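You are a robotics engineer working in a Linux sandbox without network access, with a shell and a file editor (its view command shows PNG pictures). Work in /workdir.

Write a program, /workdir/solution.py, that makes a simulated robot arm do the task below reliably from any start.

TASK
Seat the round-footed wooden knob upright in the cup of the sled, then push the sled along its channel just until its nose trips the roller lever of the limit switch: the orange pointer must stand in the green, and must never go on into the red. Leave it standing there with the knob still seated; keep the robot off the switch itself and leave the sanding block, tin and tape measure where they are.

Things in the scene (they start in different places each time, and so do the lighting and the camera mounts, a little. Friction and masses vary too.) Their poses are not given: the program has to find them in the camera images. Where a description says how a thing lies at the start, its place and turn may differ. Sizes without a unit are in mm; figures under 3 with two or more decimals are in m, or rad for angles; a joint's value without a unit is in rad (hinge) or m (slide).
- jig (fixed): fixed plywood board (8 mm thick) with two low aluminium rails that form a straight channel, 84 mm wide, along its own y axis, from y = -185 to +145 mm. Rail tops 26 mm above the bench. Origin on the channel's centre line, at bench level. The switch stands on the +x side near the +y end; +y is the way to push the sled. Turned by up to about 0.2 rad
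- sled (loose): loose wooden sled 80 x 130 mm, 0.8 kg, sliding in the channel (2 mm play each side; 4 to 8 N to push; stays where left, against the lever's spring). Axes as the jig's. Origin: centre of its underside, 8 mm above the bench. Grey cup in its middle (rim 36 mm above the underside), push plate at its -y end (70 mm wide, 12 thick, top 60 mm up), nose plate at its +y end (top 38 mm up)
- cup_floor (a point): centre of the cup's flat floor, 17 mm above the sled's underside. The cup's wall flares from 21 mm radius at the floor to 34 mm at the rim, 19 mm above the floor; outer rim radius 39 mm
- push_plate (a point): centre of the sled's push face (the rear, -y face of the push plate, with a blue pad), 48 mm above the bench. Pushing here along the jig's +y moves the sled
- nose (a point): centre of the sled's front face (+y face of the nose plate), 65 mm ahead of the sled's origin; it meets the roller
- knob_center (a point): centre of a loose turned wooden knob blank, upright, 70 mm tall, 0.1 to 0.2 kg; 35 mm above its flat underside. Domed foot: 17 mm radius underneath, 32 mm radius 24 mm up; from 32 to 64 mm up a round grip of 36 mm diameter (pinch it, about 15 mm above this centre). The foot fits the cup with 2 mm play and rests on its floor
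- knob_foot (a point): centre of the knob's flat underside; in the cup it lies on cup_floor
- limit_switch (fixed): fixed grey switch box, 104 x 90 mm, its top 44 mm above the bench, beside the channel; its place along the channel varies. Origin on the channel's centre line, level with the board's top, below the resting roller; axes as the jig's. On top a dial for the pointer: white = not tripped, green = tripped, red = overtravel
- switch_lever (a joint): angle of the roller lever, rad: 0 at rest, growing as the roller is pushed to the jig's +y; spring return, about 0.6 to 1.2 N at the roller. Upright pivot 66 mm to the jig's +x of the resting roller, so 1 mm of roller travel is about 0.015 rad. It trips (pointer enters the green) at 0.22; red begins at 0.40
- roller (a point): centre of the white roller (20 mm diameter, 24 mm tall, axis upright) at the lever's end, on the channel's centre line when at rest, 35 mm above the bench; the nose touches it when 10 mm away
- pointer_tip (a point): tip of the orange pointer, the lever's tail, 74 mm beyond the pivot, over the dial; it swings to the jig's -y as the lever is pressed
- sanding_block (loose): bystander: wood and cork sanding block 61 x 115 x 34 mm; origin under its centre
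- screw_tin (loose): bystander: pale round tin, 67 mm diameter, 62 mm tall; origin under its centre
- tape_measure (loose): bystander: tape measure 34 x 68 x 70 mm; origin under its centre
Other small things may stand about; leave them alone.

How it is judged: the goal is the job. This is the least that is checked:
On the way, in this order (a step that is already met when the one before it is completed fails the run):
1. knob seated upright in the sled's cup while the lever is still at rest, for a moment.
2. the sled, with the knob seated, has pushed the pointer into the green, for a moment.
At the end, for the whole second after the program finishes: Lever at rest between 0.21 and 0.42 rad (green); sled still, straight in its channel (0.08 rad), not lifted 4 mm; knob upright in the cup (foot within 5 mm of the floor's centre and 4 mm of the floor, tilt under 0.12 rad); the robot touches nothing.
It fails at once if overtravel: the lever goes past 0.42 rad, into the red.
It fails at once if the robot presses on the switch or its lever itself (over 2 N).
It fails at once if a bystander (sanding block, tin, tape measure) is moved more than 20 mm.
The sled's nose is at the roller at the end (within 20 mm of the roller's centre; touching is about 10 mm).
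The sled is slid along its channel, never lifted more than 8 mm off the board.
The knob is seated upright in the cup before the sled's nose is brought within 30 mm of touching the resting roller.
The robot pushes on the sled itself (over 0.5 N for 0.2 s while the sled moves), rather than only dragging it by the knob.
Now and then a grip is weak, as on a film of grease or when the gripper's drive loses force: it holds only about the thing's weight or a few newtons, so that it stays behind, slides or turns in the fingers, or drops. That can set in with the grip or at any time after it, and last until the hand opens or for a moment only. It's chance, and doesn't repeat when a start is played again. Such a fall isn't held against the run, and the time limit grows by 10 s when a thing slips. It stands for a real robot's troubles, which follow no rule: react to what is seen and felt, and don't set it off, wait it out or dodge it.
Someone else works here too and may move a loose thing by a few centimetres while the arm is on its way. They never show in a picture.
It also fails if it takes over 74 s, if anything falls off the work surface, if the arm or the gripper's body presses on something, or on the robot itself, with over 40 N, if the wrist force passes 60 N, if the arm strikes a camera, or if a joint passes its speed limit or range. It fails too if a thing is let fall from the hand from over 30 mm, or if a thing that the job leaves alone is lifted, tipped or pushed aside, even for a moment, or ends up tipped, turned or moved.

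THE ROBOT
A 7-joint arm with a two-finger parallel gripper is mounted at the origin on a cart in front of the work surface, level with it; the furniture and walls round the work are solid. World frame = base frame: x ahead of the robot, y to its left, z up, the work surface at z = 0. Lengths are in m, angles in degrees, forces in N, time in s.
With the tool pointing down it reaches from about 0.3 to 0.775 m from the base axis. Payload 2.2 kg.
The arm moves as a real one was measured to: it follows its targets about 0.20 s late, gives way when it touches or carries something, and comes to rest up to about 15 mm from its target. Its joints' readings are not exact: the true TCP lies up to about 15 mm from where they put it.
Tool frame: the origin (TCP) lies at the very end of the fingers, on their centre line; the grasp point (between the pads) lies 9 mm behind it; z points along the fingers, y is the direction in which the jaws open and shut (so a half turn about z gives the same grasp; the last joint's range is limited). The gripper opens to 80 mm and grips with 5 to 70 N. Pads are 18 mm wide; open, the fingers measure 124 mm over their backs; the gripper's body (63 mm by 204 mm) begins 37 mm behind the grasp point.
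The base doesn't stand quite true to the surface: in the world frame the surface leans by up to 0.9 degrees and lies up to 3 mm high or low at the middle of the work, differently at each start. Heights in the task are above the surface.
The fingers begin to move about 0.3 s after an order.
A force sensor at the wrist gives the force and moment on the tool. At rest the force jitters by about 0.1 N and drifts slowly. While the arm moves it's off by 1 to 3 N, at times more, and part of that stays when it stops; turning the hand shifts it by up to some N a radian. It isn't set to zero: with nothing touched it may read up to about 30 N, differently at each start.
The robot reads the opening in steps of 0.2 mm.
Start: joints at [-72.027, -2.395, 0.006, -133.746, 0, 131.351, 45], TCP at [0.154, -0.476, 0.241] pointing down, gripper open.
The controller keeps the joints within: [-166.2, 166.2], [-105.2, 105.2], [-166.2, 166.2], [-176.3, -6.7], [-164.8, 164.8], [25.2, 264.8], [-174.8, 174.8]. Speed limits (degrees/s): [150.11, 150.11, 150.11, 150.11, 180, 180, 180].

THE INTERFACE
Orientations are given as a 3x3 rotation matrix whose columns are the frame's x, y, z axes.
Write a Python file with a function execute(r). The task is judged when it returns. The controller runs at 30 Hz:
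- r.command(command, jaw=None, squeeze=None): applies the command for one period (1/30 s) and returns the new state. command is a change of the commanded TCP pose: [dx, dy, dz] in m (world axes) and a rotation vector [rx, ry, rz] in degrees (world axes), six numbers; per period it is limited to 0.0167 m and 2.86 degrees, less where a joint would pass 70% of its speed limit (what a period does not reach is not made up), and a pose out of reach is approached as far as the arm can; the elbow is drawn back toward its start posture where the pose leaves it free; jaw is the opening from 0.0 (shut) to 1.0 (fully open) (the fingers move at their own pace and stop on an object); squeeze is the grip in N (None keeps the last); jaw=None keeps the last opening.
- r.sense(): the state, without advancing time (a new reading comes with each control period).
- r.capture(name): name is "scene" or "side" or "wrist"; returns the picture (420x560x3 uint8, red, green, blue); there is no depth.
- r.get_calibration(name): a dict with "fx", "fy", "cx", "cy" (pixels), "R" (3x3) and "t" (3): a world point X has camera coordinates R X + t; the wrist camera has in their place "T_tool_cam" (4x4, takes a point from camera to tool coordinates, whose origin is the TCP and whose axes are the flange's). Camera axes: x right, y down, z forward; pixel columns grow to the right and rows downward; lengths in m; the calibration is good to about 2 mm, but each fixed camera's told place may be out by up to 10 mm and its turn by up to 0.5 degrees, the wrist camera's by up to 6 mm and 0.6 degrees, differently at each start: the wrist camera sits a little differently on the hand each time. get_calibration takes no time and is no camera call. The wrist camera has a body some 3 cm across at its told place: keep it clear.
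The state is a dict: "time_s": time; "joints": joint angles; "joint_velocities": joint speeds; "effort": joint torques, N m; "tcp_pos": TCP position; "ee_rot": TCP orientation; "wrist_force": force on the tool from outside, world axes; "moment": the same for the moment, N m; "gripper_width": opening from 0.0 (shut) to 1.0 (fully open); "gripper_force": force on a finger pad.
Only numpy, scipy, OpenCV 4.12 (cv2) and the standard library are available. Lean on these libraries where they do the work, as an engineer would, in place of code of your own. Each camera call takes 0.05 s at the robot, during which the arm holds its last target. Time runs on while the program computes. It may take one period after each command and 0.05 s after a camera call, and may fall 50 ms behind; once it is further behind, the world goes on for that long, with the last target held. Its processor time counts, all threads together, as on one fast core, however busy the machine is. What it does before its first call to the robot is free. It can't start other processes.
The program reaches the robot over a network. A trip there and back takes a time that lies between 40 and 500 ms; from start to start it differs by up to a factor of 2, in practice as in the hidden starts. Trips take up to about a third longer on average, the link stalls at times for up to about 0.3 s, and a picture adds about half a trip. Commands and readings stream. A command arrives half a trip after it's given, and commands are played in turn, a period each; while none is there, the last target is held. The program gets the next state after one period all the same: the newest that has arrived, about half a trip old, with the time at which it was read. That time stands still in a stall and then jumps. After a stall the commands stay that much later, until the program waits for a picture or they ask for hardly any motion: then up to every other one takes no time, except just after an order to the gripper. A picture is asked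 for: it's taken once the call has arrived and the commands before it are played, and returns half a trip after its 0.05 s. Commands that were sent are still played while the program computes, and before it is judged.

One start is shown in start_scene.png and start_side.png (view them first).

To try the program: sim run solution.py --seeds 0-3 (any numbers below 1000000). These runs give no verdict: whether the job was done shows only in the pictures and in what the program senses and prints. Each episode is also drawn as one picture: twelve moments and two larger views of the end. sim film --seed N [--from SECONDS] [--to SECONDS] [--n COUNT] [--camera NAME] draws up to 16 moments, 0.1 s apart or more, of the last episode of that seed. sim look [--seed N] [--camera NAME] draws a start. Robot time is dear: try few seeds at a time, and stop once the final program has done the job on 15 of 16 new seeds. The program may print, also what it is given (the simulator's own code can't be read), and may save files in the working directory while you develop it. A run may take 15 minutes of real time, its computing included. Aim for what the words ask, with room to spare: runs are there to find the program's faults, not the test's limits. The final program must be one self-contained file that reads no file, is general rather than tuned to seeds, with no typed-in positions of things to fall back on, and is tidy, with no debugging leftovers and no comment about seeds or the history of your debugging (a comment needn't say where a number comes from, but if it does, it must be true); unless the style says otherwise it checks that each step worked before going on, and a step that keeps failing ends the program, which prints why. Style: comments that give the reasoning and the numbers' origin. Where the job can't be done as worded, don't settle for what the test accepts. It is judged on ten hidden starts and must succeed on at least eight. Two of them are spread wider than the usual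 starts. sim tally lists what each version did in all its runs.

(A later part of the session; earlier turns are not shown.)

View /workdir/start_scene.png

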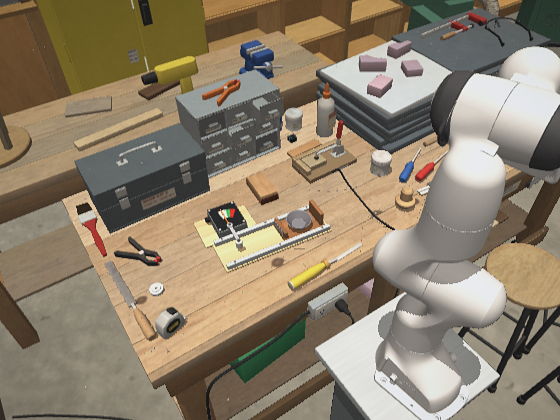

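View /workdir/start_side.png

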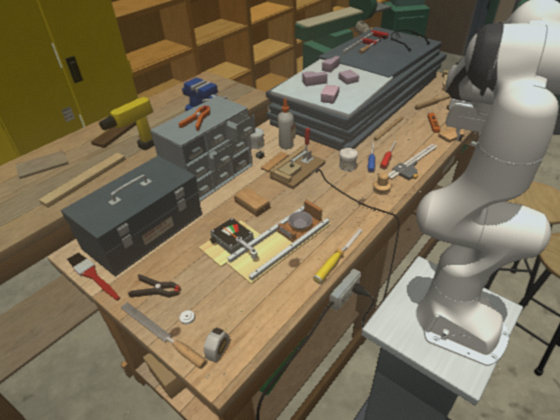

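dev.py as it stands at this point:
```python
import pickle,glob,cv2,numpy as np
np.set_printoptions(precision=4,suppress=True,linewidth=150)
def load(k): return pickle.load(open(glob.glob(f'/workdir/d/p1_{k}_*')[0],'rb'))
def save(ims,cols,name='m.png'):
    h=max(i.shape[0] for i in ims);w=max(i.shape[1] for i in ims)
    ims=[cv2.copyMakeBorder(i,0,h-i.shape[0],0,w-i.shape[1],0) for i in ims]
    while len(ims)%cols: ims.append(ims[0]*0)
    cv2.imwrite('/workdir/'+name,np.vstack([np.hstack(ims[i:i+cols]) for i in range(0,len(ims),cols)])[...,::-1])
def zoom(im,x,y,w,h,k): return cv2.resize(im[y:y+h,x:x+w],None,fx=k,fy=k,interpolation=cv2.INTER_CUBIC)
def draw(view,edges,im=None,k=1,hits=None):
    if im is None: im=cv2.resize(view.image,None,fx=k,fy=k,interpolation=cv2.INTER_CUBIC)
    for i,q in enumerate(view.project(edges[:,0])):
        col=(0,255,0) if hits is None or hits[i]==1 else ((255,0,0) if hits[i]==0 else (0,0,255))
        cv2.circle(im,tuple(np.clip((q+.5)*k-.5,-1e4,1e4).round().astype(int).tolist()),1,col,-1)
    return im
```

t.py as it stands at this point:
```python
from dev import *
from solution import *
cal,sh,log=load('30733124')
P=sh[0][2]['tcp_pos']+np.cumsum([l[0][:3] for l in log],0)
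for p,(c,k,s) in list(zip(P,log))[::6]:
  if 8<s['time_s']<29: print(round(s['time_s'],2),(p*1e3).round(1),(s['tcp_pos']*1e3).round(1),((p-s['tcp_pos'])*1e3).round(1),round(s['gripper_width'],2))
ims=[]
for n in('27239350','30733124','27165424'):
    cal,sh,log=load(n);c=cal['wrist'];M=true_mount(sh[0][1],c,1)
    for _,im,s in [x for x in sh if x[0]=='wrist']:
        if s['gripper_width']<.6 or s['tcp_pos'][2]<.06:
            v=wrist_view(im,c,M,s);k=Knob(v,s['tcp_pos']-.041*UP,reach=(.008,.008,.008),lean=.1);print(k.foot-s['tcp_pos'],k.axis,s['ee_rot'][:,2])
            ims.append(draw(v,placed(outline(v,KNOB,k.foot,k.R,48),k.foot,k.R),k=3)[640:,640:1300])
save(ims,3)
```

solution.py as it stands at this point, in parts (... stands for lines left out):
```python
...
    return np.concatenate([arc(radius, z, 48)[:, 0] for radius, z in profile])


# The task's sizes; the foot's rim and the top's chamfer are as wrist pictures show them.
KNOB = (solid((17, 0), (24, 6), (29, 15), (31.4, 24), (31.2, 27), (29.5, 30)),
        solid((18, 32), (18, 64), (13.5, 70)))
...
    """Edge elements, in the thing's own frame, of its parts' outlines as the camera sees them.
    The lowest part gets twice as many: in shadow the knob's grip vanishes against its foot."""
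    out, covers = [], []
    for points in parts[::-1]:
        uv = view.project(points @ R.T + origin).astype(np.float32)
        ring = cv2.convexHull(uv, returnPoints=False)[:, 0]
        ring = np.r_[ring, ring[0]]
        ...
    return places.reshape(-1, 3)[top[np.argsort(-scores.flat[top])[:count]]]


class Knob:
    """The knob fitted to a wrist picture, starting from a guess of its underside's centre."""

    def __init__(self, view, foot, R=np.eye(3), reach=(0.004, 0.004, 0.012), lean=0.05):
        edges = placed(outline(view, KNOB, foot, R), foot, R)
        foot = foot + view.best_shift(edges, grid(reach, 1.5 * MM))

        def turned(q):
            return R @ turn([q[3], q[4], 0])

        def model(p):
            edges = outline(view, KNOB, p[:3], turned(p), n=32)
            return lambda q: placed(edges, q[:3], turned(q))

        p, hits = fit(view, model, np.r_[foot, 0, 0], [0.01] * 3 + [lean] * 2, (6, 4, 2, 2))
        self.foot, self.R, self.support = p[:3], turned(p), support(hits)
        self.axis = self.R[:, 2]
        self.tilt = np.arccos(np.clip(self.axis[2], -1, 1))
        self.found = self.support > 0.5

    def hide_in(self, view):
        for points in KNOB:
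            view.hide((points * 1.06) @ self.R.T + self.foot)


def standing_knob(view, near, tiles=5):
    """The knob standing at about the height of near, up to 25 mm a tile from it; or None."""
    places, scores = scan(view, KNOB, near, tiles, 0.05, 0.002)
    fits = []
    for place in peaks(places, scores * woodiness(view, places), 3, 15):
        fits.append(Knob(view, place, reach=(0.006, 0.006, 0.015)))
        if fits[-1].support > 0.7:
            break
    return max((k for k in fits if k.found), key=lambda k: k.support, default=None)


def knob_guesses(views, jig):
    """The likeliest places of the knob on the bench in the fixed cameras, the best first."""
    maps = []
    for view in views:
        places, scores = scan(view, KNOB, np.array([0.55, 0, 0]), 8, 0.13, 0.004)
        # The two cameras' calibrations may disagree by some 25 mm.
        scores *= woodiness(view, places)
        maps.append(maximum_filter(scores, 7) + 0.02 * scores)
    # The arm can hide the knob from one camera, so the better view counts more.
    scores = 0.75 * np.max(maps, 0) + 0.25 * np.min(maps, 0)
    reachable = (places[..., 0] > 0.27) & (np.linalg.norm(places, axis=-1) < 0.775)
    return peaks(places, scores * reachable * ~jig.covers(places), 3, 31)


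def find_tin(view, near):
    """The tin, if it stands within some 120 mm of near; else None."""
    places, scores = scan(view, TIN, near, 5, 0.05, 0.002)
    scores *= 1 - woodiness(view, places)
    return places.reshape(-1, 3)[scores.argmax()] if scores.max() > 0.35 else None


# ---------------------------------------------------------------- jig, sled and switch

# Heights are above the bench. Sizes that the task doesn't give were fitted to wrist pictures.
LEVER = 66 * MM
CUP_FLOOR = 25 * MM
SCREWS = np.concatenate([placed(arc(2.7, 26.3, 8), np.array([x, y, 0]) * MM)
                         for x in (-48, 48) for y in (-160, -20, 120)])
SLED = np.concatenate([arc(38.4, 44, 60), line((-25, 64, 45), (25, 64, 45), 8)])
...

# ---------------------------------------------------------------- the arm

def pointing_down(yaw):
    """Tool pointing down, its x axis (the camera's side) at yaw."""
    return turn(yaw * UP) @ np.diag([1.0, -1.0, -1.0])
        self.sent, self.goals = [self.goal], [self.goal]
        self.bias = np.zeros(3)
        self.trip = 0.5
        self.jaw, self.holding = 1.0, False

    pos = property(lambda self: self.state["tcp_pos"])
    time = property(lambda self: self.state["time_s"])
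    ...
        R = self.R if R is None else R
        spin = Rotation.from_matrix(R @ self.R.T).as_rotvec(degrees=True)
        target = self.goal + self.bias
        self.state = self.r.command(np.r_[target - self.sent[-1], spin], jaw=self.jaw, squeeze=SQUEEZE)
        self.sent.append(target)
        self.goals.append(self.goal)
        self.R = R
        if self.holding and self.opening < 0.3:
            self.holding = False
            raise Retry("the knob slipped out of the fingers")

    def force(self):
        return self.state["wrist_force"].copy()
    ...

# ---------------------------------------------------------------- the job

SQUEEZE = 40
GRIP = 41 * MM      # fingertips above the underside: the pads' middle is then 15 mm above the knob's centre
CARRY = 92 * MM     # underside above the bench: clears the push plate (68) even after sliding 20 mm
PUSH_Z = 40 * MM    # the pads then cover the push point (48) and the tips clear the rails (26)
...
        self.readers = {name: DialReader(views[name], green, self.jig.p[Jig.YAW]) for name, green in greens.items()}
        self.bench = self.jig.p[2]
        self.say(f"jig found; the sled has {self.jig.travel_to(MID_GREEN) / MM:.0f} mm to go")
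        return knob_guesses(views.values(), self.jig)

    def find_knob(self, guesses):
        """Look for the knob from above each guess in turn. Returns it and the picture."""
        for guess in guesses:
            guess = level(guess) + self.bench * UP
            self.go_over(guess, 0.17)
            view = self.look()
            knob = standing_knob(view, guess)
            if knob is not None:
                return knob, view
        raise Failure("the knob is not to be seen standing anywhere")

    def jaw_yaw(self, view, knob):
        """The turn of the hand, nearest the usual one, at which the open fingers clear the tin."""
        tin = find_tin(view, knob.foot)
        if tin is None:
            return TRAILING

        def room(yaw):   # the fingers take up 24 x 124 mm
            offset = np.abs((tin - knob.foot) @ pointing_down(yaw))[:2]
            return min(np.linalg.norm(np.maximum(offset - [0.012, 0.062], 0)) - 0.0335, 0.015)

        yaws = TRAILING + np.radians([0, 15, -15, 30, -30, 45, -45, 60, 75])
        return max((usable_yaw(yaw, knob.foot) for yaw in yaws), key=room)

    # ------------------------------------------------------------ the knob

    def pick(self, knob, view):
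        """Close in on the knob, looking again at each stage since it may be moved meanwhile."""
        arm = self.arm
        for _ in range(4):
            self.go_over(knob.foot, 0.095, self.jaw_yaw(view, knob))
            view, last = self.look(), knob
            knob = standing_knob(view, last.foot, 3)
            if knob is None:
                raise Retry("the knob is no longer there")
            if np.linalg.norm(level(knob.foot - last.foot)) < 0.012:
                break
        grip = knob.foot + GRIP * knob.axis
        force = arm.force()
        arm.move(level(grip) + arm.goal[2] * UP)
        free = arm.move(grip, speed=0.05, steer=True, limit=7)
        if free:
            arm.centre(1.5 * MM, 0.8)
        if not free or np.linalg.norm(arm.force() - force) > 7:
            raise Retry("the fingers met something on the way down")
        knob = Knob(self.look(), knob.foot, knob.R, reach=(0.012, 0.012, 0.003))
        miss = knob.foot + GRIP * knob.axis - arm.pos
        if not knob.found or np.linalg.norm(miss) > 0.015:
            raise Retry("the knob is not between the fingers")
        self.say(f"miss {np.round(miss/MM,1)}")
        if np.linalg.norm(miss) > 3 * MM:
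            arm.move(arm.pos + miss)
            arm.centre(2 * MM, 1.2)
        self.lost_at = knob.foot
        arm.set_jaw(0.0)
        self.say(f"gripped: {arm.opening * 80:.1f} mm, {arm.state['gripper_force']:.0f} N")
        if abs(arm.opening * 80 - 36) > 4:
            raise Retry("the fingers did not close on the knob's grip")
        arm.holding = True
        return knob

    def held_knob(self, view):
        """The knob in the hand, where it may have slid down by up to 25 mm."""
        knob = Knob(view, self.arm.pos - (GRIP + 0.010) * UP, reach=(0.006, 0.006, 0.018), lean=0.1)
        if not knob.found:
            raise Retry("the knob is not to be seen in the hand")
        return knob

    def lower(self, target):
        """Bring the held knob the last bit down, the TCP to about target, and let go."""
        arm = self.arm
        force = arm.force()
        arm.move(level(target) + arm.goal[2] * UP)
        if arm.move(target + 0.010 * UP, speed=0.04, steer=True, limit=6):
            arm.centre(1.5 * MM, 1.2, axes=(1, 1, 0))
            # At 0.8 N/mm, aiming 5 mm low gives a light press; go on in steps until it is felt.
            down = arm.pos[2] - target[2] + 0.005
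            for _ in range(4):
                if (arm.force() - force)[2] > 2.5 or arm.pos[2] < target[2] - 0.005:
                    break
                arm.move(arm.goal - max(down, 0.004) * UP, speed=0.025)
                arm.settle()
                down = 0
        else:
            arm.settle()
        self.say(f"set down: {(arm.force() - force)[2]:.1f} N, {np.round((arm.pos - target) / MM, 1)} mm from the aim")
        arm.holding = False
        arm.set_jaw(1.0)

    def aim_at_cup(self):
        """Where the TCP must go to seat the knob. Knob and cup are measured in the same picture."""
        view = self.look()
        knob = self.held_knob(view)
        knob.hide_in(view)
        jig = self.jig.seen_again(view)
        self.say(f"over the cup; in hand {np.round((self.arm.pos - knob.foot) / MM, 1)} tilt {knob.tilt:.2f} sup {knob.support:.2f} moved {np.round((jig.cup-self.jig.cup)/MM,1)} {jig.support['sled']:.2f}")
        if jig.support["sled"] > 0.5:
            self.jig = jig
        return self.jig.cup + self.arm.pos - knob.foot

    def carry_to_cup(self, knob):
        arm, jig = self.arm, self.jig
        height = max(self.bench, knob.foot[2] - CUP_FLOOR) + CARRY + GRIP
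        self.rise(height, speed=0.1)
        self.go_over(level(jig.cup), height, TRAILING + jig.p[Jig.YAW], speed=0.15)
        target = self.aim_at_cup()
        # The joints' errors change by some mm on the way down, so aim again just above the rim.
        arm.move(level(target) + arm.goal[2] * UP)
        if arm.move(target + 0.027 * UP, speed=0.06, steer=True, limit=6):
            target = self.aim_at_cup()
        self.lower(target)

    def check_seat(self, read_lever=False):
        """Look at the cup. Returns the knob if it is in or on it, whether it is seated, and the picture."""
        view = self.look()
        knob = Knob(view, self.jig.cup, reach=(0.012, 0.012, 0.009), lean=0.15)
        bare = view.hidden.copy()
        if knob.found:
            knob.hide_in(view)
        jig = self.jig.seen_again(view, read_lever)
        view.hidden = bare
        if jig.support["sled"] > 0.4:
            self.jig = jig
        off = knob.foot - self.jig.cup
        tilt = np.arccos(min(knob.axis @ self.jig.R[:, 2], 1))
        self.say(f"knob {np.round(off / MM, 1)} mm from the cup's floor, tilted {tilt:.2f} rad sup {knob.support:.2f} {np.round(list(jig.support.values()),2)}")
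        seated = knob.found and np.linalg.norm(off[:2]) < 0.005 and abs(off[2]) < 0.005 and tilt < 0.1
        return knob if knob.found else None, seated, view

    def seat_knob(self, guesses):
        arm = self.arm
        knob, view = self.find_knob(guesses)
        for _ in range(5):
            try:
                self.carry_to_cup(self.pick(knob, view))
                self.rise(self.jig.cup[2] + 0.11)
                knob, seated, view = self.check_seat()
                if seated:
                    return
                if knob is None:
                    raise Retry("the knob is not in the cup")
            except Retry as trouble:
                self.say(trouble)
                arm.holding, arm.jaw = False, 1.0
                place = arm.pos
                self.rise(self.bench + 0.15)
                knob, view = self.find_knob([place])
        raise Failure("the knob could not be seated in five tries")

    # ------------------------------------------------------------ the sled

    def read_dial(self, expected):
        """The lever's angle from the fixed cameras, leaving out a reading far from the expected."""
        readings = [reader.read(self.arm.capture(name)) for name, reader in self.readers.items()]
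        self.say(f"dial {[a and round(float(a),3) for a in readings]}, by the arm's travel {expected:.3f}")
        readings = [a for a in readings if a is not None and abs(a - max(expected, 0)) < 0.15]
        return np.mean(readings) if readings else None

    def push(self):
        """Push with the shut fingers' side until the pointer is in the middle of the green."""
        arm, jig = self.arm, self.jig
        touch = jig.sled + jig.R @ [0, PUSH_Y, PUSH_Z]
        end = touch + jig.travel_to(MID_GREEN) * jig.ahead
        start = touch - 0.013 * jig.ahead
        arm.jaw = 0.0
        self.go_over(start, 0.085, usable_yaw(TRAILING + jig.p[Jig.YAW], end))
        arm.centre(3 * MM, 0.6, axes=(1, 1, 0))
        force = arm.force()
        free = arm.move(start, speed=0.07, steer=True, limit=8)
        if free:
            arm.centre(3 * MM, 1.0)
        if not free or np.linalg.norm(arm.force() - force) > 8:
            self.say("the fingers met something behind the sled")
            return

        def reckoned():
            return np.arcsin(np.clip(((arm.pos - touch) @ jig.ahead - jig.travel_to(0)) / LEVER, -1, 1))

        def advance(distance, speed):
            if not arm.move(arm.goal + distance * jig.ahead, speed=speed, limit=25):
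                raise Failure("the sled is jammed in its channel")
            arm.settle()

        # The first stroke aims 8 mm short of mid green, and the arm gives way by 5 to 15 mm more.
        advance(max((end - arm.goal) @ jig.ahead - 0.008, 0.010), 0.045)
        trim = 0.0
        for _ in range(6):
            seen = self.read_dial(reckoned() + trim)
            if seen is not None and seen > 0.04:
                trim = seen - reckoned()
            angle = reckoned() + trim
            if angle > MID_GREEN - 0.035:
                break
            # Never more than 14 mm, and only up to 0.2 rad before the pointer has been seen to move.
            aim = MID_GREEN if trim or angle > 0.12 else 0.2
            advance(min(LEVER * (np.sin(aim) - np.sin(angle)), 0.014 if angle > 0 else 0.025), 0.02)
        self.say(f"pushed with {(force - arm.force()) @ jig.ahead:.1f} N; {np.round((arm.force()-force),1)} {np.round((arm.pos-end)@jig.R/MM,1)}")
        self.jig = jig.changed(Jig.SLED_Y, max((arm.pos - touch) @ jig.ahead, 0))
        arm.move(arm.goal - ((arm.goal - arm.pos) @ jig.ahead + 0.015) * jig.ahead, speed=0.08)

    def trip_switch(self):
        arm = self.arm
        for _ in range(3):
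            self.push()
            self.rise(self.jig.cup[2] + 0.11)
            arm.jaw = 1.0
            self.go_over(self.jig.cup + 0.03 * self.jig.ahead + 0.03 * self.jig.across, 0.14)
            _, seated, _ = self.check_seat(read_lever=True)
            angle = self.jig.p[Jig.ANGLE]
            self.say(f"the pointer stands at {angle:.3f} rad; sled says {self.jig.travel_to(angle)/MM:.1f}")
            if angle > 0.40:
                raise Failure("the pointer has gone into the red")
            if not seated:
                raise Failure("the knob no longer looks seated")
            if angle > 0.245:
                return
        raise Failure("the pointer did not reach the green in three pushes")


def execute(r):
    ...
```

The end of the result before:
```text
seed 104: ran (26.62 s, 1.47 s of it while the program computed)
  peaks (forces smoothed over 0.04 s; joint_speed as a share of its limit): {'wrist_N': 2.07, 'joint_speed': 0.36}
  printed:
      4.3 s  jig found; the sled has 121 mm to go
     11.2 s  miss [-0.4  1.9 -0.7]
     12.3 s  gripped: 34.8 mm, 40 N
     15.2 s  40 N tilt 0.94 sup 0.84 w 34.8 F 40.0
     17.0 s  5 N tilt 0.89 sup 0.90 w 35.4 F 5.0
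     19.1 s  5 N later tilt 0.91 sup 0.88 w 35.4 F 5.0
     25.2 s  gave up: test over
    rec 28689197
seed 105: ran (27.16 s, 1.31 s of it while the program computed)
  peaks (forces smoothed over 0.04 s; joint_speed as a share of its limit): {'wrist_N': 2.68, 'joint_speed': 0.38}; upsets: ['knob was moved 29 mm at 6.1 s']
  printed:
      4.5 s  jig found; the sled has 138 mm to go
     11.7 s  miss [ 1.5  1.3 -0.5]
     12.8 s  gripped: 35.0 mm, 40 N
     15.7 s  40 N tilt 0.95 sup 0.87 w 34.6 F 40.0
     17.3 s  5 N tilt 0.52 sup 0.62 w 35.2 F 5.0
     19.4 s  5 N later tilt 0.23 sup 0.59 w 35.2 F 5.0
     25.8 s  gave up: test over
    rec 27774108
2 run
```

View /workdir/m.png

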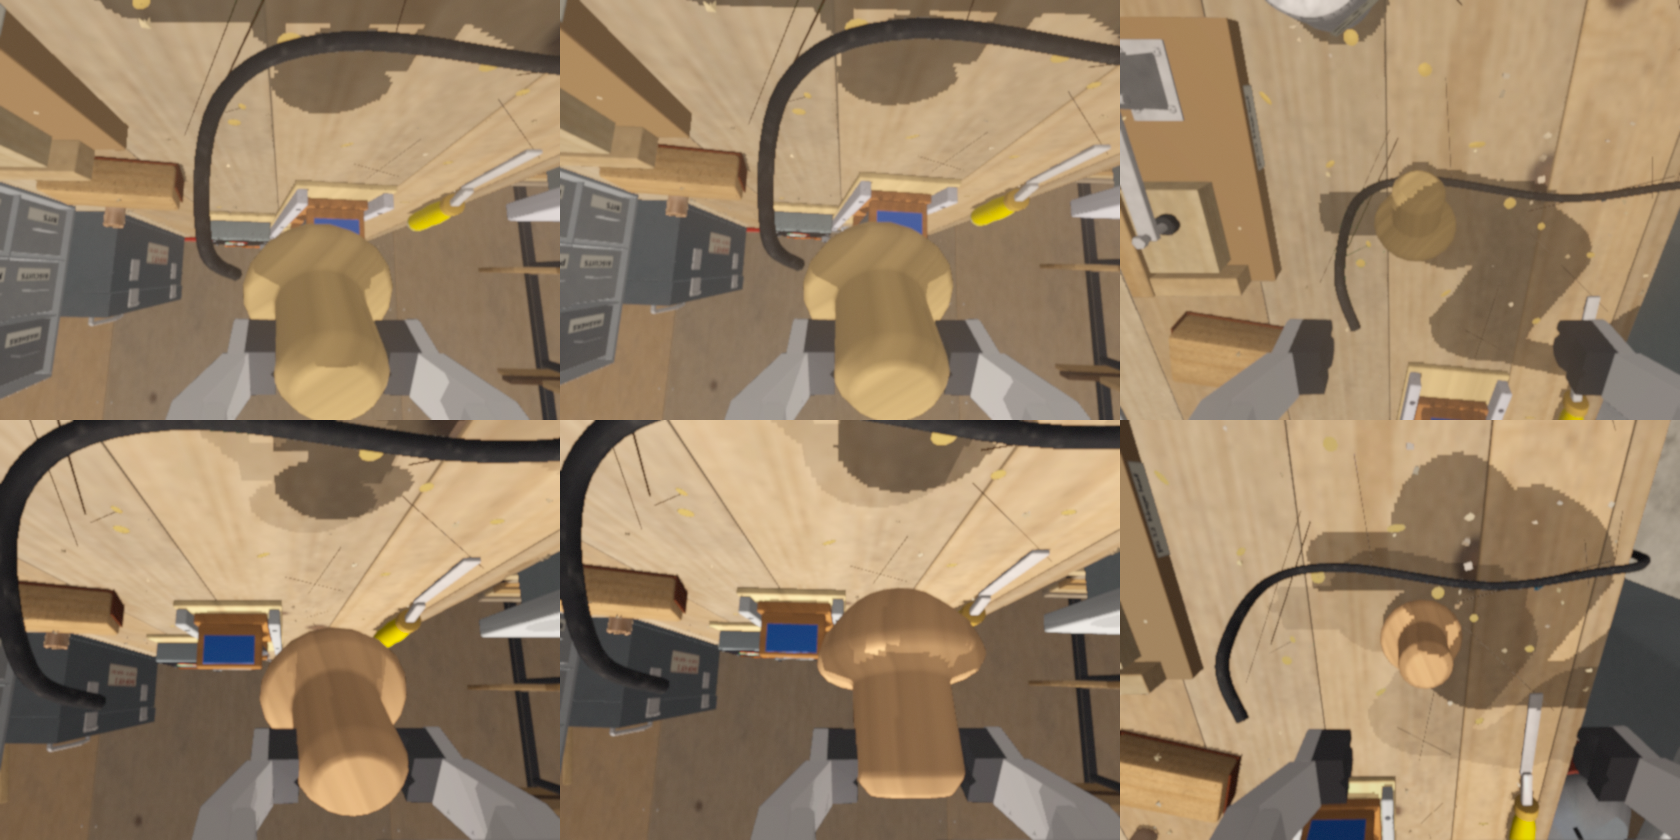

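```bash
cd /workdir; cat > t.py <<'E'
from dev import *
import solution as S
from solution import *
obs=[]
def add(n,sel,leans):
    cal,sh,log=load(n);c=cal['wrist'];M=true_mount(sh[0][1],c,1)
    for _,im,s in sel([x for x in sh if x[0]=='wrist']):
        v=wrist_view(im,c,M,s);G=s['tcp_pos']-.009*s['ee_rot'][:,2]
        k=max((Knob(v,G-.054*R[:,2],R,reach=(.006,.006,.006),lean=.15) for R in [turn(a*s['ee_rot'][:,1]) for a in leans]),key=lambda k:k.support);obs.append((v,k));print(n,k.tilt,k.support)
add('27774108',lambda w:[x for x in w if x[2]['gripper_width']<.6][-3:],np.arange(-1.4,1.4,.2))
for n in('27239350','30733124','27165424','28126422','27542095','27774108'): add(n,lambda w:[x for x in w if x[2]['tcp_pos'][2]<.065][:1],[0])
x0=np.array([17,23,28,31,31.6,29.5,18,13.5,64,32.])
def prof(x): return (solid((x[0],0),(x[1],5),(x[2],12),(x[3],19),(x[4],25),(x[5],30)),solid((x[6],x[9]),(x[6],x[8]),(x[7],70)))
x=np.r_[x0,np.zeros(5*len(obs))];n=len(x0)
def pose(x,i):
    q=x[n+5*i:n+5*i+5];k=obs[i][1];return k.foot+q[:3]*MM,k.R@turn([q[3]*.02,q[4]*.02,0])
for reach in(5,3,2,2):
    O=[]
    for i,(v,k) in enumerate(obs):
        f,R=pose(x,i);uv,nn=v.normals(placed(outline(v,prof(x),f,R,40),f,R));st=np.arange(-reach,reach+.01,.2);pr=uv+st[:,None,None]*nn;g=v.strength(pr,nn);j=g.argmax(0)
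        ok=v.visible(pr).all(0)&(j>0)&(j<len(st)-1)&(g.max(0)>.02);P=(uv+st[j][:,None]*nn)[ok]
        H=[cv2.convexHull(v.project(p@R.T+f).astype('f4')) for p in prof(x)]
        O.append((P,[int(np.argmin([abs(cv2.pointPolygonTest(h,tuple(q),True)) for h in H])) for q in uv[ok]]))
    def res(x):
        r=[]
        for i,((v,k),(P,w)) in enumerate(zip(obs,O)):
            f,R=pose(x,i);H=[cv2.convexHull(v.project(p@R.T+f).astype('f4')) for p in prof(x)]
            r+=[cv2.pointPolygonTest(H[a],tuple(q),True) for q,a in zip(P,w)]
        r=np.array(r);return np.r_[np.sign(r)*np.sqrt(np.log1p(r*r)),(x[:n]-x0)/np.array([1,2,2,2,1,2,.05,2,1,1])]
    jac=lambda x:np.array([(res(x+e)-res(x-e))/.1 for e in np.eye(len(x))*.05]).T
    x=least_squares(res,x,jac,max_nfev=6).x;print(x[:n])
print([pose(x,i)[1][:,2] for i in range(len(obs))],x[n:].reshape(-1,5))
save([draw(v,placed(outline(v,prof(x),*pose(x,i),48),*pose(x,i)),k=3)[440:,640:1300] for i,(v,k) in enumerate(obs[:6])],3)
E
python3 t.py
```

View /workdir/m.png

```text
27774108 0.9450975715739915 0.8679245283018868
27774108 0.1736682870844094 0.671875
27774108 0.18098970335141715 0.609375
27239350 0.058756874258860795 0.8307692307692308
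30733124 0.07649583085229066 0.8571428571428571
27165424 0.06236761432732648 0.8923076923076924
28126422 0.07778381355882434 0.953125
27542095 0.08402751182374668 0.90625
27774108 0.07300667073726798 0.9384615384615385
[15.6755 20.9732 27.0212 30.2105 31.347  28.7912 18.0352 13.5    64.0001 31.8613]
[15.6489 21.0079 27.1421 30.2452 31.5455 28.8336 18.0336 13.5    63.8651 32.3466]
[15.522  20.9417 27.1505 30.2268 31.5296 28.8297 18.0306 13.5    63.9999 32.2756]
[15.5979 20.9602 27.1801 30.2352 31.5322 28.7994 18.0301 13.5    63.8376 32.379 ]
[array([ 0.0128, -0.8158,  0.5782]), array([-0.0255, -0.1707,  0.985 ]), array([-0.0299, -0.1658,  0.9857]), array([-0.0176,  0.0479,  0.9987]), array([-0.0003,  0.062 ,  0.9981]), array([-0.0149,  0.0413,  0.999 ]), array([-0.0282,  0.041 ,  0.9988]), array([-0.0173,  0.0626,  0.9979]), array([-0.0038,  0.048 ,  0.9988])] [[-0.2347 -0.8493  0.3626  0.4552  0.5433]
 [ 0.8155 -2.9077  0.2337  0.0257  0.2323]
 [ 0.8539 -3.4128  0.2938 -0.5329  0.3292]
 [ 0.0223 -0.4185  1.153   0.3446  0.176 ]
 [-0.1446 -0.3504  1.1523  0.6785  0.5663]
 [ 0.0219 -0.0915  0.9466  0.8975  0.2205]
 [-0.1495  0.2013  0.8712  1.306   0.55  ]
 [ 0.0487 -0.061   1.0296  0.855   0.4555]
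 [-0.1767  0.2846  0.8044  1.1817  0.5114]]
```

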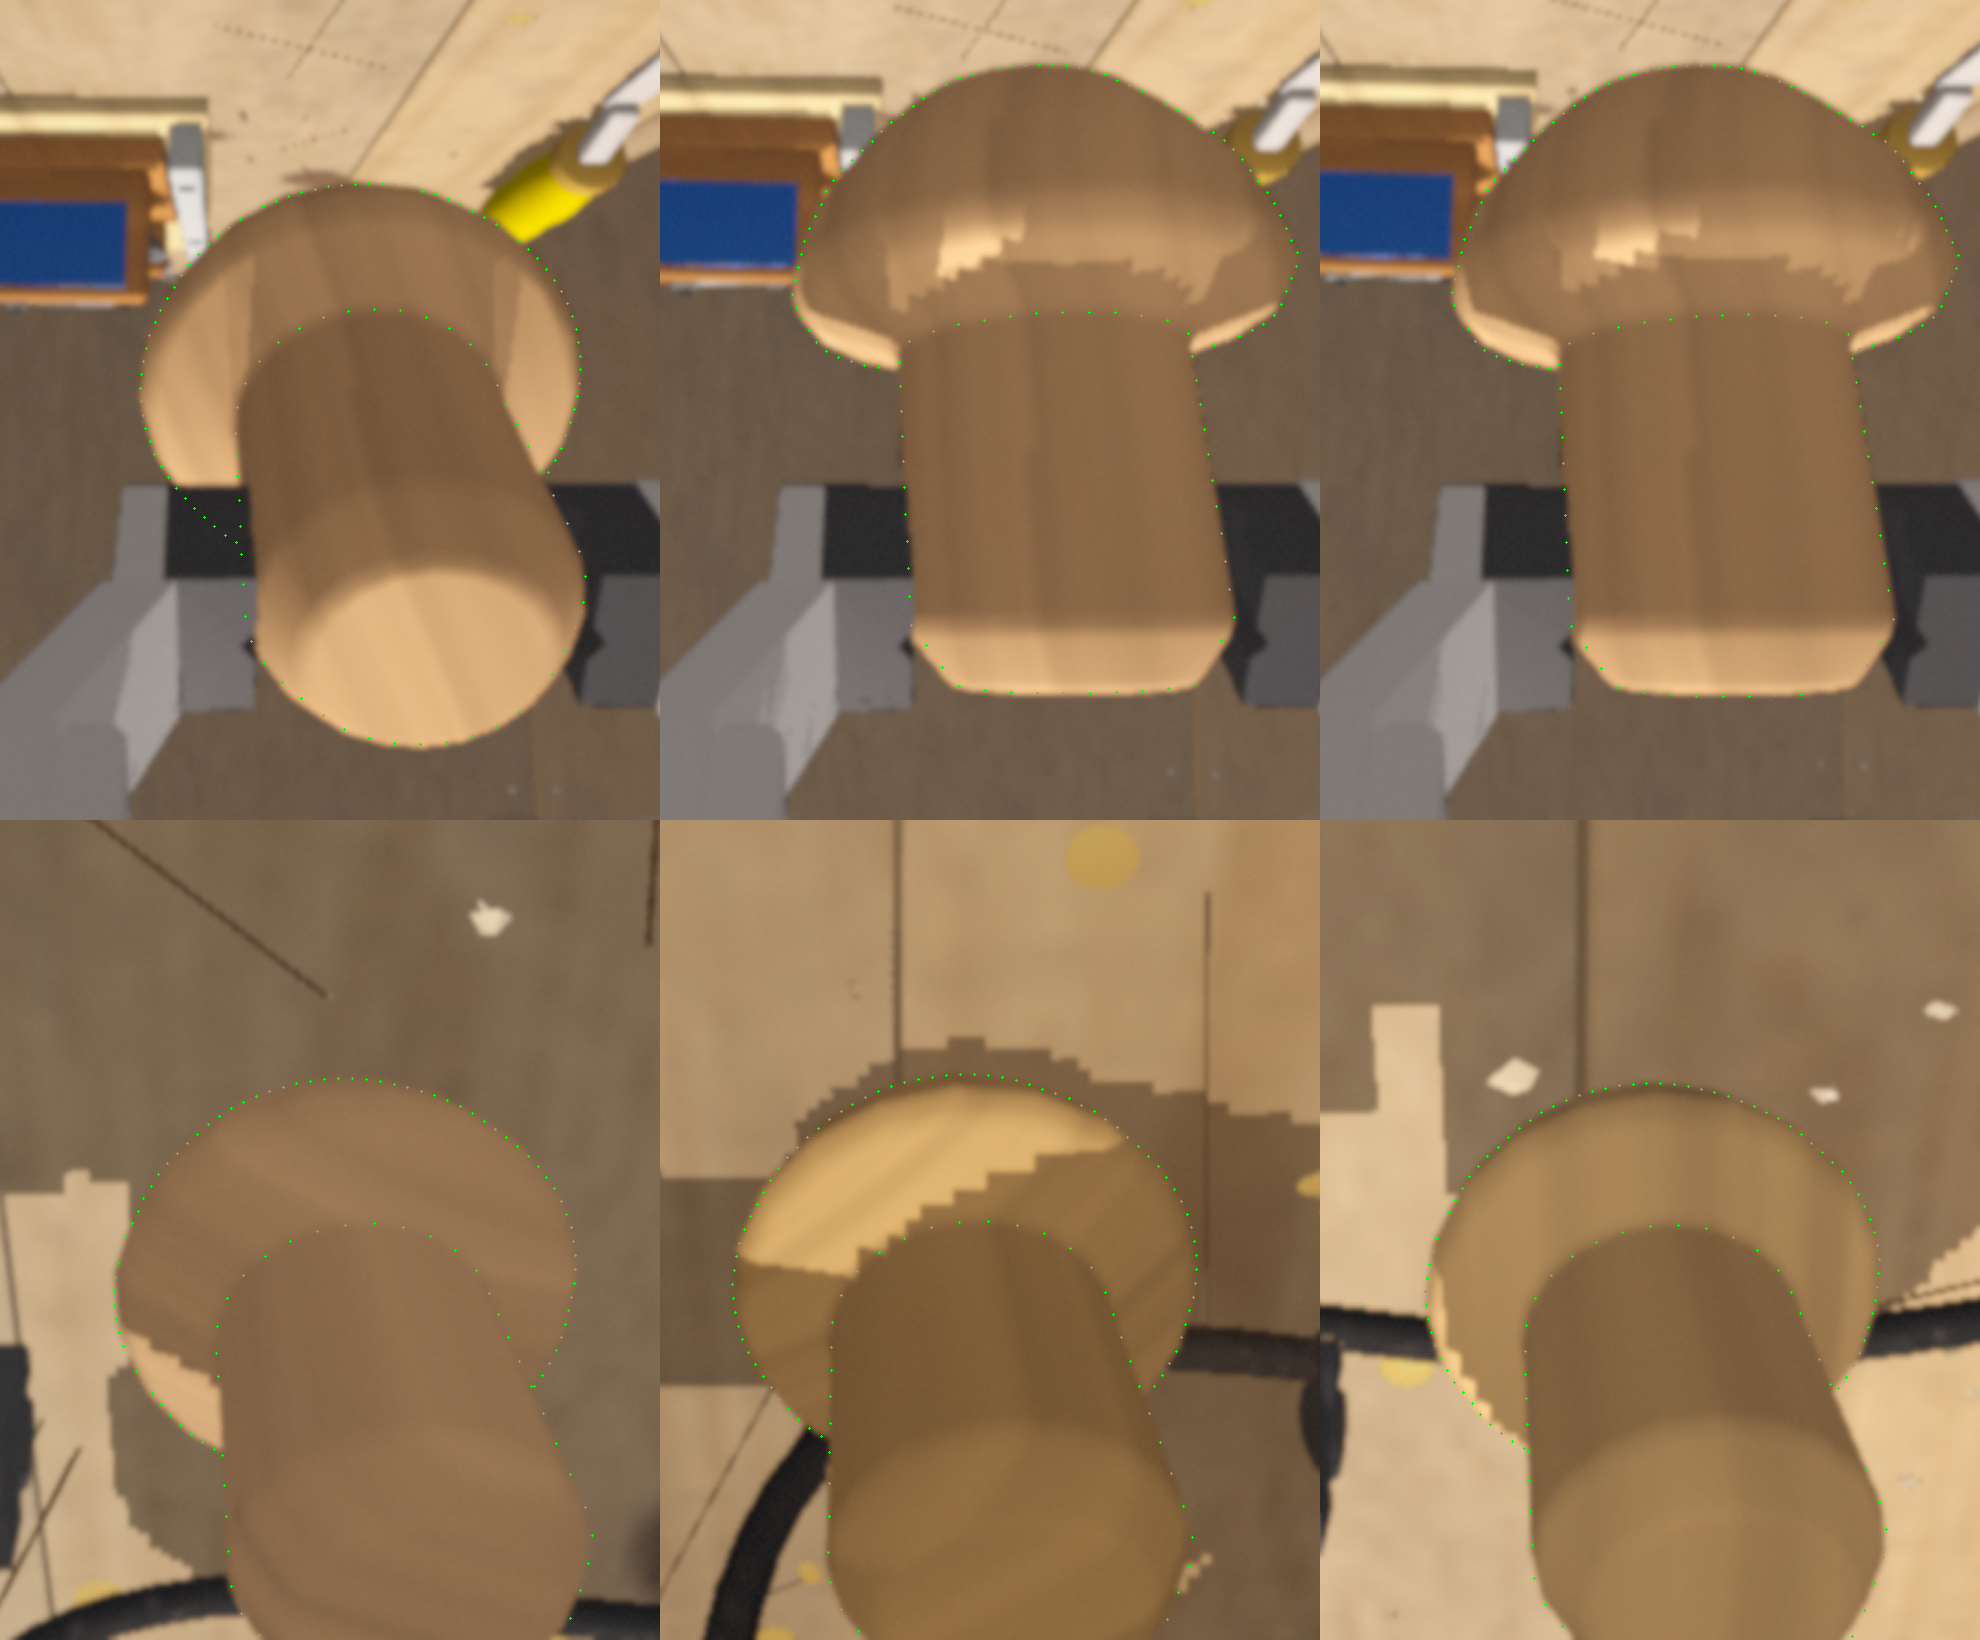

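```bash
cd /workdir; python3 - <<'E'
s=open('solution.py').read()
def rep(a,b):
    global s
    assert s.count(a)==1,(s.count(a),a)
    s=s.replace(a,b)
def between(a,b,new):
    global s
    i=s.index(a);j=s.index(b,i);s=s[:i]+new+s[j:]
between("# The task's sizes; the foot's","TIN =",'''# The grip is as the task gives it; the foot's and the chamfer's profile were fitted to wrist pictures.
KNOB = (solid((15.6, 0), (21, 5), (27.2, 12), (30.2, 19), (31.5, 25), (28.8, 30)),
        solid((18, 32), (18, 64), (13.5, 70)))
BALL = 28 * MM   # the foot is nearly part of a ball whose centre is this far above the underside
''')
rep("""    for points in parts[::-1]:
""","""    for points in parts[::-1] if (view.eye - origin) @ R[:, 2] > 0.032 else parts:   # nearest first
""")
between("class Knob:","def knob_guesses",'''class Knob:
    """The knob fitted to a wrist picture, starting from a guess of its underside's centre."""

    def __init__(self, view, foot, R=np.eye(3), reach=(0.006, 0.006, 0.015), lean=0.1):
        edges = placed(outline(view, KNOB, foot, R), foot, R)
        foot = foot + view.best_shift(edges, grid(reach, 1.5 * MM))

        def pose(q):   # turning about the ball's centre leaves the foot's outline nearly in place
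            turned = R @ turn([q[3], q[4], 0])
            return q[:3] - BALL * turned[:, 2], turned

        def model(p):
            edges = outline(view, KNOB, *pose(p), n=32)
            return lambda q: placed(edges, *pose(q))

        p, hits = fit(view, model, np.r_[foot + BALL * R[:, 2], 0, 0], [0.01] * 3 + [lean] * 2, (6, 4, 2, 2))
        self.ball, (self.foot, self.R), self.support = p[:3], pose(p), support(hits)
        self.axis = self.R[:, 2]
        self.tilt = np.arccos(np.clip(self.axis[2], -1, 1))
        self.leaning = self.tilt > 0.25
        self.found = self.support > 0.55

    def hide_in(self, view):
        for points in KNOB:
            view.hide((points * 1.06) @ self.R.T + self.foot)


def best_knob(view, ball, turns, half, keep=3):
    """The best fit among the given turns of the knob, with its ball within half of a guess."""
    shifts, starts = grid(half, 2.5 * MM), []
    for R in turns:
        foot = ball - BALL * R[:, 2]
        scores = view.score(placed(outline(view, KNOB, foot, R), foot, R), shifts)
        starts.append((scores.max(), foot + shifts[scores.argmax()], R))
    starts.sort(key=lambda start: -start[0])
    return max((Knob(view, foot, R, (0.003, 0.003, 0.009), 0.2) for _, foot, R in starts[:keep]),
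               key=lambda knob: knob.support)


SURE = 0.72   # edge support that ends a search
LEANS = [turn(tilt * np.array([np.cos(a), np.sin(a), 0])) for tilt in np.arange(0.3, 2.5, 0.3)
         for a in np.linspace(0, 2 * np.pi, int(6 + 12 * np.sin(tilt)), endpoint=False)]


def search_knob(view, near, tiles):
    """The knob at about the height of near and up to 25 mm a tile from it; or None. It is looked
    for standing first, then leaning or lying, as it may after a fall."""
    places, scores = scan(view, KNOB, near, tiles, 0.05, 0.002)
    fits = []
    for place in peaks(places, scores * woodiness(view, places), 3, 15):
        fits.append(Knob(view, place))
        if fits[-1].support > SURE:
            return fits[-1]
    # However it lies, much of the foot's outline is that of a ball.
    places, scores = scan(view, KNOB[:1], near + 0.005 * UP, tiles, 0.05, 0.002)
    for place in peaks(places, scores * woodiness(view, places - 0.015 * UP), 4, 15):
        fits.append(best_knob(view, place + BALL * UP, LEANS, (0.0075, 0.0075, 0.01)))
        if fits[-1].support > SURE:
            break
    return max((knob for knob in fits if knob.found), key=lambda knob: knob.support, default=None)


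''')
rep('''        self.jaw, self.holding = 1.0, False
''','''        self.trail = [self.goal]
        self.jaw, self.squeeze, self.holding = 1.0, FIRM, False
''')
rep("squeeze=SQUEEZE","squeeze=self.squeeze")
rep("""        self.R = R
        if self.holding and self.opening < 0.3:
            self.holding = False
            raise Retry("the knob slipped out of the fingers")
""","""        self.trail.append(self.pos)
        self.R = R
        if self.holding and self.opening < 0.38:   # 30 mm, against the grip's 36
            raise Retry("the knob slipped out of the fingers")
""")
rep("SQUEEZE = 40\n","")
rep('''def pointing_down(yaw):''','''FIRM, LIGHT = 40, 5   # N of grip: to carry the knob, and to let it swing between the pads


def pointing_down(yaw):''')
between("    def find_knob(self","    # ------------------------------------------------------------ the sled",'''    def find_knob(self, guesses):
        """Look for the knob from above each guess in turn. Returns it and the picture."""
        for guess in guesses:
            self.go_over(level(guess), self.bench + 0.17)
            view = self.look()
            knob = search_knob(view, guess, 5)
            if knob is not None:
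                return knob, view
        raise Failure("the knob is nowhere to be seen")

    def guesses_from(self, views):
        return [guess + self.bench * UP for guess in knob_guesses(views, self.jig)]

    def guesses_after(self, *places):
        """Where a lost knob may be: the given places, the cup, then what the fixed cameras show."""
        yield from places
        yield self.jig.cup
        yield from self.guesses_from([self.fixed_view(name, self.arm.capture(name)) for name in FIXED])

    def jaw_yaw(self, view, knob):
        """The turn of the hand for gripping: square to the lean of a leaning knob, else the one
        nearest the usual at which the open fingers clear the tin."""
        if knob.leaning:
            yaw = np.arctan2(knob.axis[1], knob.axis[0]) % np.pi - np.pi
            return yaw if usable_yaw(yaw, knob.foot) < yaw + 0.1 else yaw + np.pi
        tin = find_tin(view, knob.foot)
        if tin is None:
            return TRAILING

        def room(yaw):   # the fingers take up 24 x 124 mm; 15 mm to spare is enough
            offset = np.abs((tin - knob.foot) @ pointing_down(yaw))[:2]
            return min(np.linalg.norm(np.maximum(offset - [0.012, 0.062], 0)) - 0.0335, 0.015)

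        yaws = TRAILING + np.radians([0, 15, -15, 30, -30, 45, -45, 60, 75])
        return max((usable_yaw(yaw, knob.foot) for yaw in yaws), key=room)

    # ------------------------------------------------------------ the knob

    def grip_place(self, knob):
        """The TCP for pinching the grip, 9 mm below the grasp point and off the bench."""
        place = knob.foot + (GRASP + 0.005 * knob.leaning) * knob.axis - 0.009 * UP
        return np.maximum(place, [-np.inf, -np.inf, self.bench + 0.008])

    def grip(self, knob, view):
        """Close in on the knob, looking again at each stage since it may be moved meanwhile."""
        arm = self.arm
        for _ in range(4):
            if knob.tilt > 2.15:
                raise Failure("the knob lies upside down, with its grip out of the fingers' reach")
            self.go_over(level(self.grip_place(knob)), knob.foot[2] + 0.095, self.jaw_yaw(view, knob))
            view, last = self.look(), knob
            knob = Knob(view, last.foot, last.R)
            if knob.support < SURE:
                knob = search_knob(view, last.ball - BALL * UP, 3)
            if knob is None:
                raise Retry("the knob is no longer there")
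            if np.linalg.norm(level(self.grip_place(knob) - self.grip_place(last))) < 0.012:
                break
        place = self.grip_place(knob)
        force = arm.force()
        arm.move(level(place) + arm.goal[2] * UP)
        free = arm.move(place, speed=0.05, steer=True, limit=7)
        if free:
            arm.centre(1.5 * MM, 0.8)
        if not free or np.linalg.norm(arm.force() - force) > 7:
            raise Retry("the fingers met something on the way down")
        knob = Knob(self.look(), knob.foot, knob.R, reach=(0.012, 0.012, 0.003), lean=0.05)
        miss = self.grip_place(knob) - arm.pos
        if not knob.found or np.linalg.norm(miss) > 0.015:
            raise Retry("the knob is not between the fingers")
        self.say(f"miss {np.round(miss/MM,1)} tilt {knob.tilt:.2f} sup {knob.support:.2f}")
        if np.linalg.norm(miss) > 3 * MM:
            arm.move(arm.pos + miss)
            arm.centre(2 * MM, 1.2)
        arm.set_jaw(0.0)
        self.say(f"gripped: {arm.opening * 80:.1f} mm, {arm.state['gripper_force']:.0f} N")
        if abs(arm.opening * 80 - 36) > 4:
            raise Retry("the fingers did not close on the knob's grip")
        arm.holding = True
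        self.in_hand = arm.R.T @ (knob.foot - arm.pos), arm.R.T @ knob.R
        return knob

    def held_knob(self, view):
        """The knob in the hand, where it may have slid down or swung about the jaws' line."""
        arm = self.arm
        foot, R = arm.pos + arm.R @ self.in_hand[0], arm.R @ self.in_hand[1]
        knob = Knob(view, foot - 0.008 * UP, R, reach=(0.006, 0.006, 0.015), lean=0.05)
        if knob.support < SURE:
            grasp = arm.pos + 0.009 * UP
            swings = [turn(a * arm.R[:, 1]) for a in np.arange(-2.0, 2.01, 0.25)]
            others = [best_knob(view, grasp - 0.027 * swing[:, 2], [swing], [0.0075] * 3) for swing in swings]
            knob = max([knob, *others], key=lambda knob: knob.support)
        if not knob.found:
            raise Retry("the knob is not to be seen in the hand")
        self.in_hand = arm.R.T @ (knob.foot - arm.pos), arm.R.T @ knob.R
        return knob

    def lift(self, knob):
        """Lift the knob a little and see that it came along. If the grip has given way, set it
        back from there, before it can fall from higher up."""
        arm = self.arm
        start = arm.pos
        self.rise(arm.goal[2] + 0.025)
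        view = self.look()
        lifted = self.held_knob(view).ball[2] - knob.ball[2]
        slid = (arm.pos - start)[2] - lifted
        self.say(f"lifted {lifted/MM:.1f} slid {slid/MM:.1f} F {arm.state['gripper_force']:.1f}")
        if (slid > 0.006 and not knob.leaning) or arm.state["gripper_force"] < FIRM / 3:
            self.set_down(level(start) + (arm.pos[2] - lifted) * UP)
            self.let_go()
            raise Retry(f"the grip is weak: the knob slid {slid / MM:.0f} mm")

    def set_down(self, target):
        """Bring the held knob the last bit down, the TCP to about target, until it is felt to stand."""
        arm = self.arm
        force = arm.force()
        arm.move(level(target) + arm.goal[2] * UP)
        if not arm.move(np.minimum(target + 0.010 * UP, [np.inf, np.inf, arm.goal[2]]), speed=0.04, steer=True, limit=6):
            arm.settle()
            return
        arm.centre(1.5 * MM, 1.2, axes=(1, 1, 0))
        # The arm gives way by about 1 mm per 0.8 N, so aiming 5 mm low makes a light press.
        down = arm.pos[2] - target[2] + 0.005
        for _ in range(4):
            if (arm.force() - force)[2] > 2.5 or arm.pos[2] < target[2] - 0.005:
                break
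            arm.move(arm.goal - max(down, 0.004) * UP, speed=0.025)
            arm.settle()
            down = 0
        self.say(f"set down: {(arm.force() - force)[2]:.1f} N, {np.round((arm.pos - target) / MM, 1)} mm from the aim")

    def swing_upright(self, knob):
        """The foot lies in the cup like a ball in a socket: pinch lightly and take the grip
        round until it is above it."""
        arm = self.arm
        ball = arm.pos + arm.R @ (self.in_hand[0] + BALL * self.in_hand[1][:, 2])
        spoke = arm.pos + 0.009 * UP - ball
        spin = unit(np.cross(spoke, UP)) * np.arccos(unit(spoke)[2])
        arm.squeeze = LIGHT
        arm.hold(0.4)
        start = arm.goal
        for share in np.linspace(0, 1, int(RATE * (0.5 + knob.tilt))):
            arm.step(start + turn(share * spin) @ spoke - spoke - share * 0.003 * UP)
        # The arm falls short by some mm against the pads' friction; make that up.
        arm.settle()
        arm.move(arm.goal + level(ball - arm.pos))
        arm.settle()

    def let_go(self):
        self.arm.holding, self.arm.squeeze = False, FIRM
        self.arm.set_jaw(1.0)

    def aim_at_cup(self):
        """The held knob, and where the TCP must go to seat it; knob and cup come from one picture."""
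        view = self.look()
        knob = self.held_knob(view)
        knob.hide_in(view)
        jig = self.jig.seen_again(view)
        self.say(f"over the cup; in hand {np.round((self.arm.pos - knob.foot) / MM, 1)} tilt {knob.tilt:.2f} sup {knob.support:.2f} moved {np.round((jig.cup-self.jig.cup)/MM,1)} {jig.support['sled']:.2f}")
        if jig.support["sled"] > 0.5:
            self.jig = jig
        # A leaning knob stands on its dome, some 3 mm higher than on its flat.
        return knob, self.arm.pos + self.jig.cup + (BALL + 0.003 * knob.leaning) * UP - knob.ball

    def carry_to_cup(self):
        arm = self.arm
        ball = self.in_hand[0] + BALL * self.in_hand[1][:, 2]
        height = self.bench + CARRY + BALL + ball[2]
        self.rise(height, speed=0.1)
        yaw = TRAILING + self.jig.p[Jig.YAW]
        self.go_over(level(self.jig.cup - pointing_down(yaw) @ ball), height, yaw, speed=0.15)
        knob, target = self.aim_at_cup()
        # The joints' errors change by some mm on the way down, so aim again just above the rim.
        arm.move(level(target) + arm.goal[2] * UP)
        if arm.move(target + 0.027 * UP, speed=0.06, steer=True, limit=6):
            knob, target = self.aim_at_cup()
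        self.set_down(target)
        if knob.leaning:
            self.swing_upright(knob)
        self.let_go()

    def is_seated(self, knob, view, read_lever=False):
        """Whether the knob stands in the cup. If it is near it, the jig is measured anew as well."""
        if np.linalg.norm(level(knob.ball - self.jig.cup)) > 0.06:
            return False
        bare = view.hidden.copy()
        knob.hide_in(view)
        jig = self.jig.seen_again(view, read_lever)
        view.hidden = bare
        if jig.support["sled"] > 0.4:
            self.jig = jig
        off = knob.foot - self.jig.cup
        tilt = np.arccos(min(knob.axis @ self.jig.R[:, 2], 1))
        self.say(f"knob {np.round(off / MM, 1)} mm from the cup's floor, tilted {tilt:.2f} rad sup {knob.support:.2f} {np.round(list(jig.support.values()),2)}")
        return np.linalg.norm(off[:2]) < 0.005 and abs(off[2]) < 0.004 and tilt < 0.1

    def seat_knob(self, guesses):
        arm = self.arm
        for tries_left in range(5, -1, -1):
            knob, view = self.find_knob(guesses)
            if self.is_seated(knob, view):
                return
            if not tries_left:
                raise Failure("the knob could not be seated in five tries")
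            try:
                self.lift(self.grip(knob, view))
                self.carry_to_cup()
                guesses = self.guesses_after()
            except Retry as trouble:
                self.say(trouble)
                # A loss is noticed some 0.2 s late, so look first where the hand was then.
                places = level(arm.trail[-6]) + (self.bench + 0.010) * UP, knob.ball - BALL * UP
                guesses = self.guesses_after(*places)
                arm.settle() if False else None
                self.let_go()
            self.rise(self.bench + 0.14)

''')
rep("                arm.settle() if False else None\n","")
rep("        return knob_guesses(views.values(), self.jig)","        return self.guesses_from(views.values())")
rep("GRIP = 41 * MM      # fingertips above the underside: the pads' middle is then 15 mm above the knob's centre","GRASP = 50 * MM     # above the knob's underside: 15 mm above its centre")
rep("            _, seated, _ = self.check_seat(read_lever=True)\n","""            view = self.look()
            seated = self.is_seated(Knob(view, self.jig.cup, reach=(0.012, 0.012, 0.009)), view, read_lever=True)
""")
open('solution.py','w').write(s)
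E
cat > t.py <<'E'
from dev import *
from solution import *
import time
ims=[]
for n in ['26964255','28639752','29563530','27474230','28689197','27774108']:
    cal,sh,log=load(n);c=cal['wrist'];M=true_mount(sh[0][1],c,1)
    t=[l[2]['time_s'] for l in log if l[2]['gripper_width']<.3]
    x=[s for s in sh if s[0]=='wrist' and s[2]['time_s']>t[0] and s[2]['gripper_width']>.9][0] if t else sh[-1]
    v=wrist_view(x[1],c,M,x[2]);t=time.process_time();k=search_knob(v,level(x[2]['tcp_pos'])+.015*UP,5)
    print(n,k and (k.foot,k.tilt,k.support),time.process_time()-t)
    ims.append(draw(v,placed(outline(v,KNOB,k.foot,k.R),k.foot,k.R)) if k else v.image)
save(ims,3)
E
python3 t.py
```

View /workdir/m.png

```text
26964255 None 1.430635377
28639752 (array([ 0.549 , -0.0236,  0.0814]), np.float64(2.2273349182588102), 0.9066666666666666) 0.5776120740000001
29563530 (array([0.5286, 0.0194, 0.0291]), np.float64(0.041129723639107045), 0.9375) 0.1285339139999997
27474230 (array([ 0.5213, -0.0358,  0.0274]), np.float64(0.03635113501560962), 0.9625) 0.09916609300000001
28689197 (array([ 0.5218, -0.2377,  0.016 ]), np.float64(0.9408551887369428), 0.9125) 0.5365186470000003
27774108 (array([ 0.4552, -0.2315,  0.0071]), np.float64(0.04295843568938743), 0.975) 0.07969804699999994
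```

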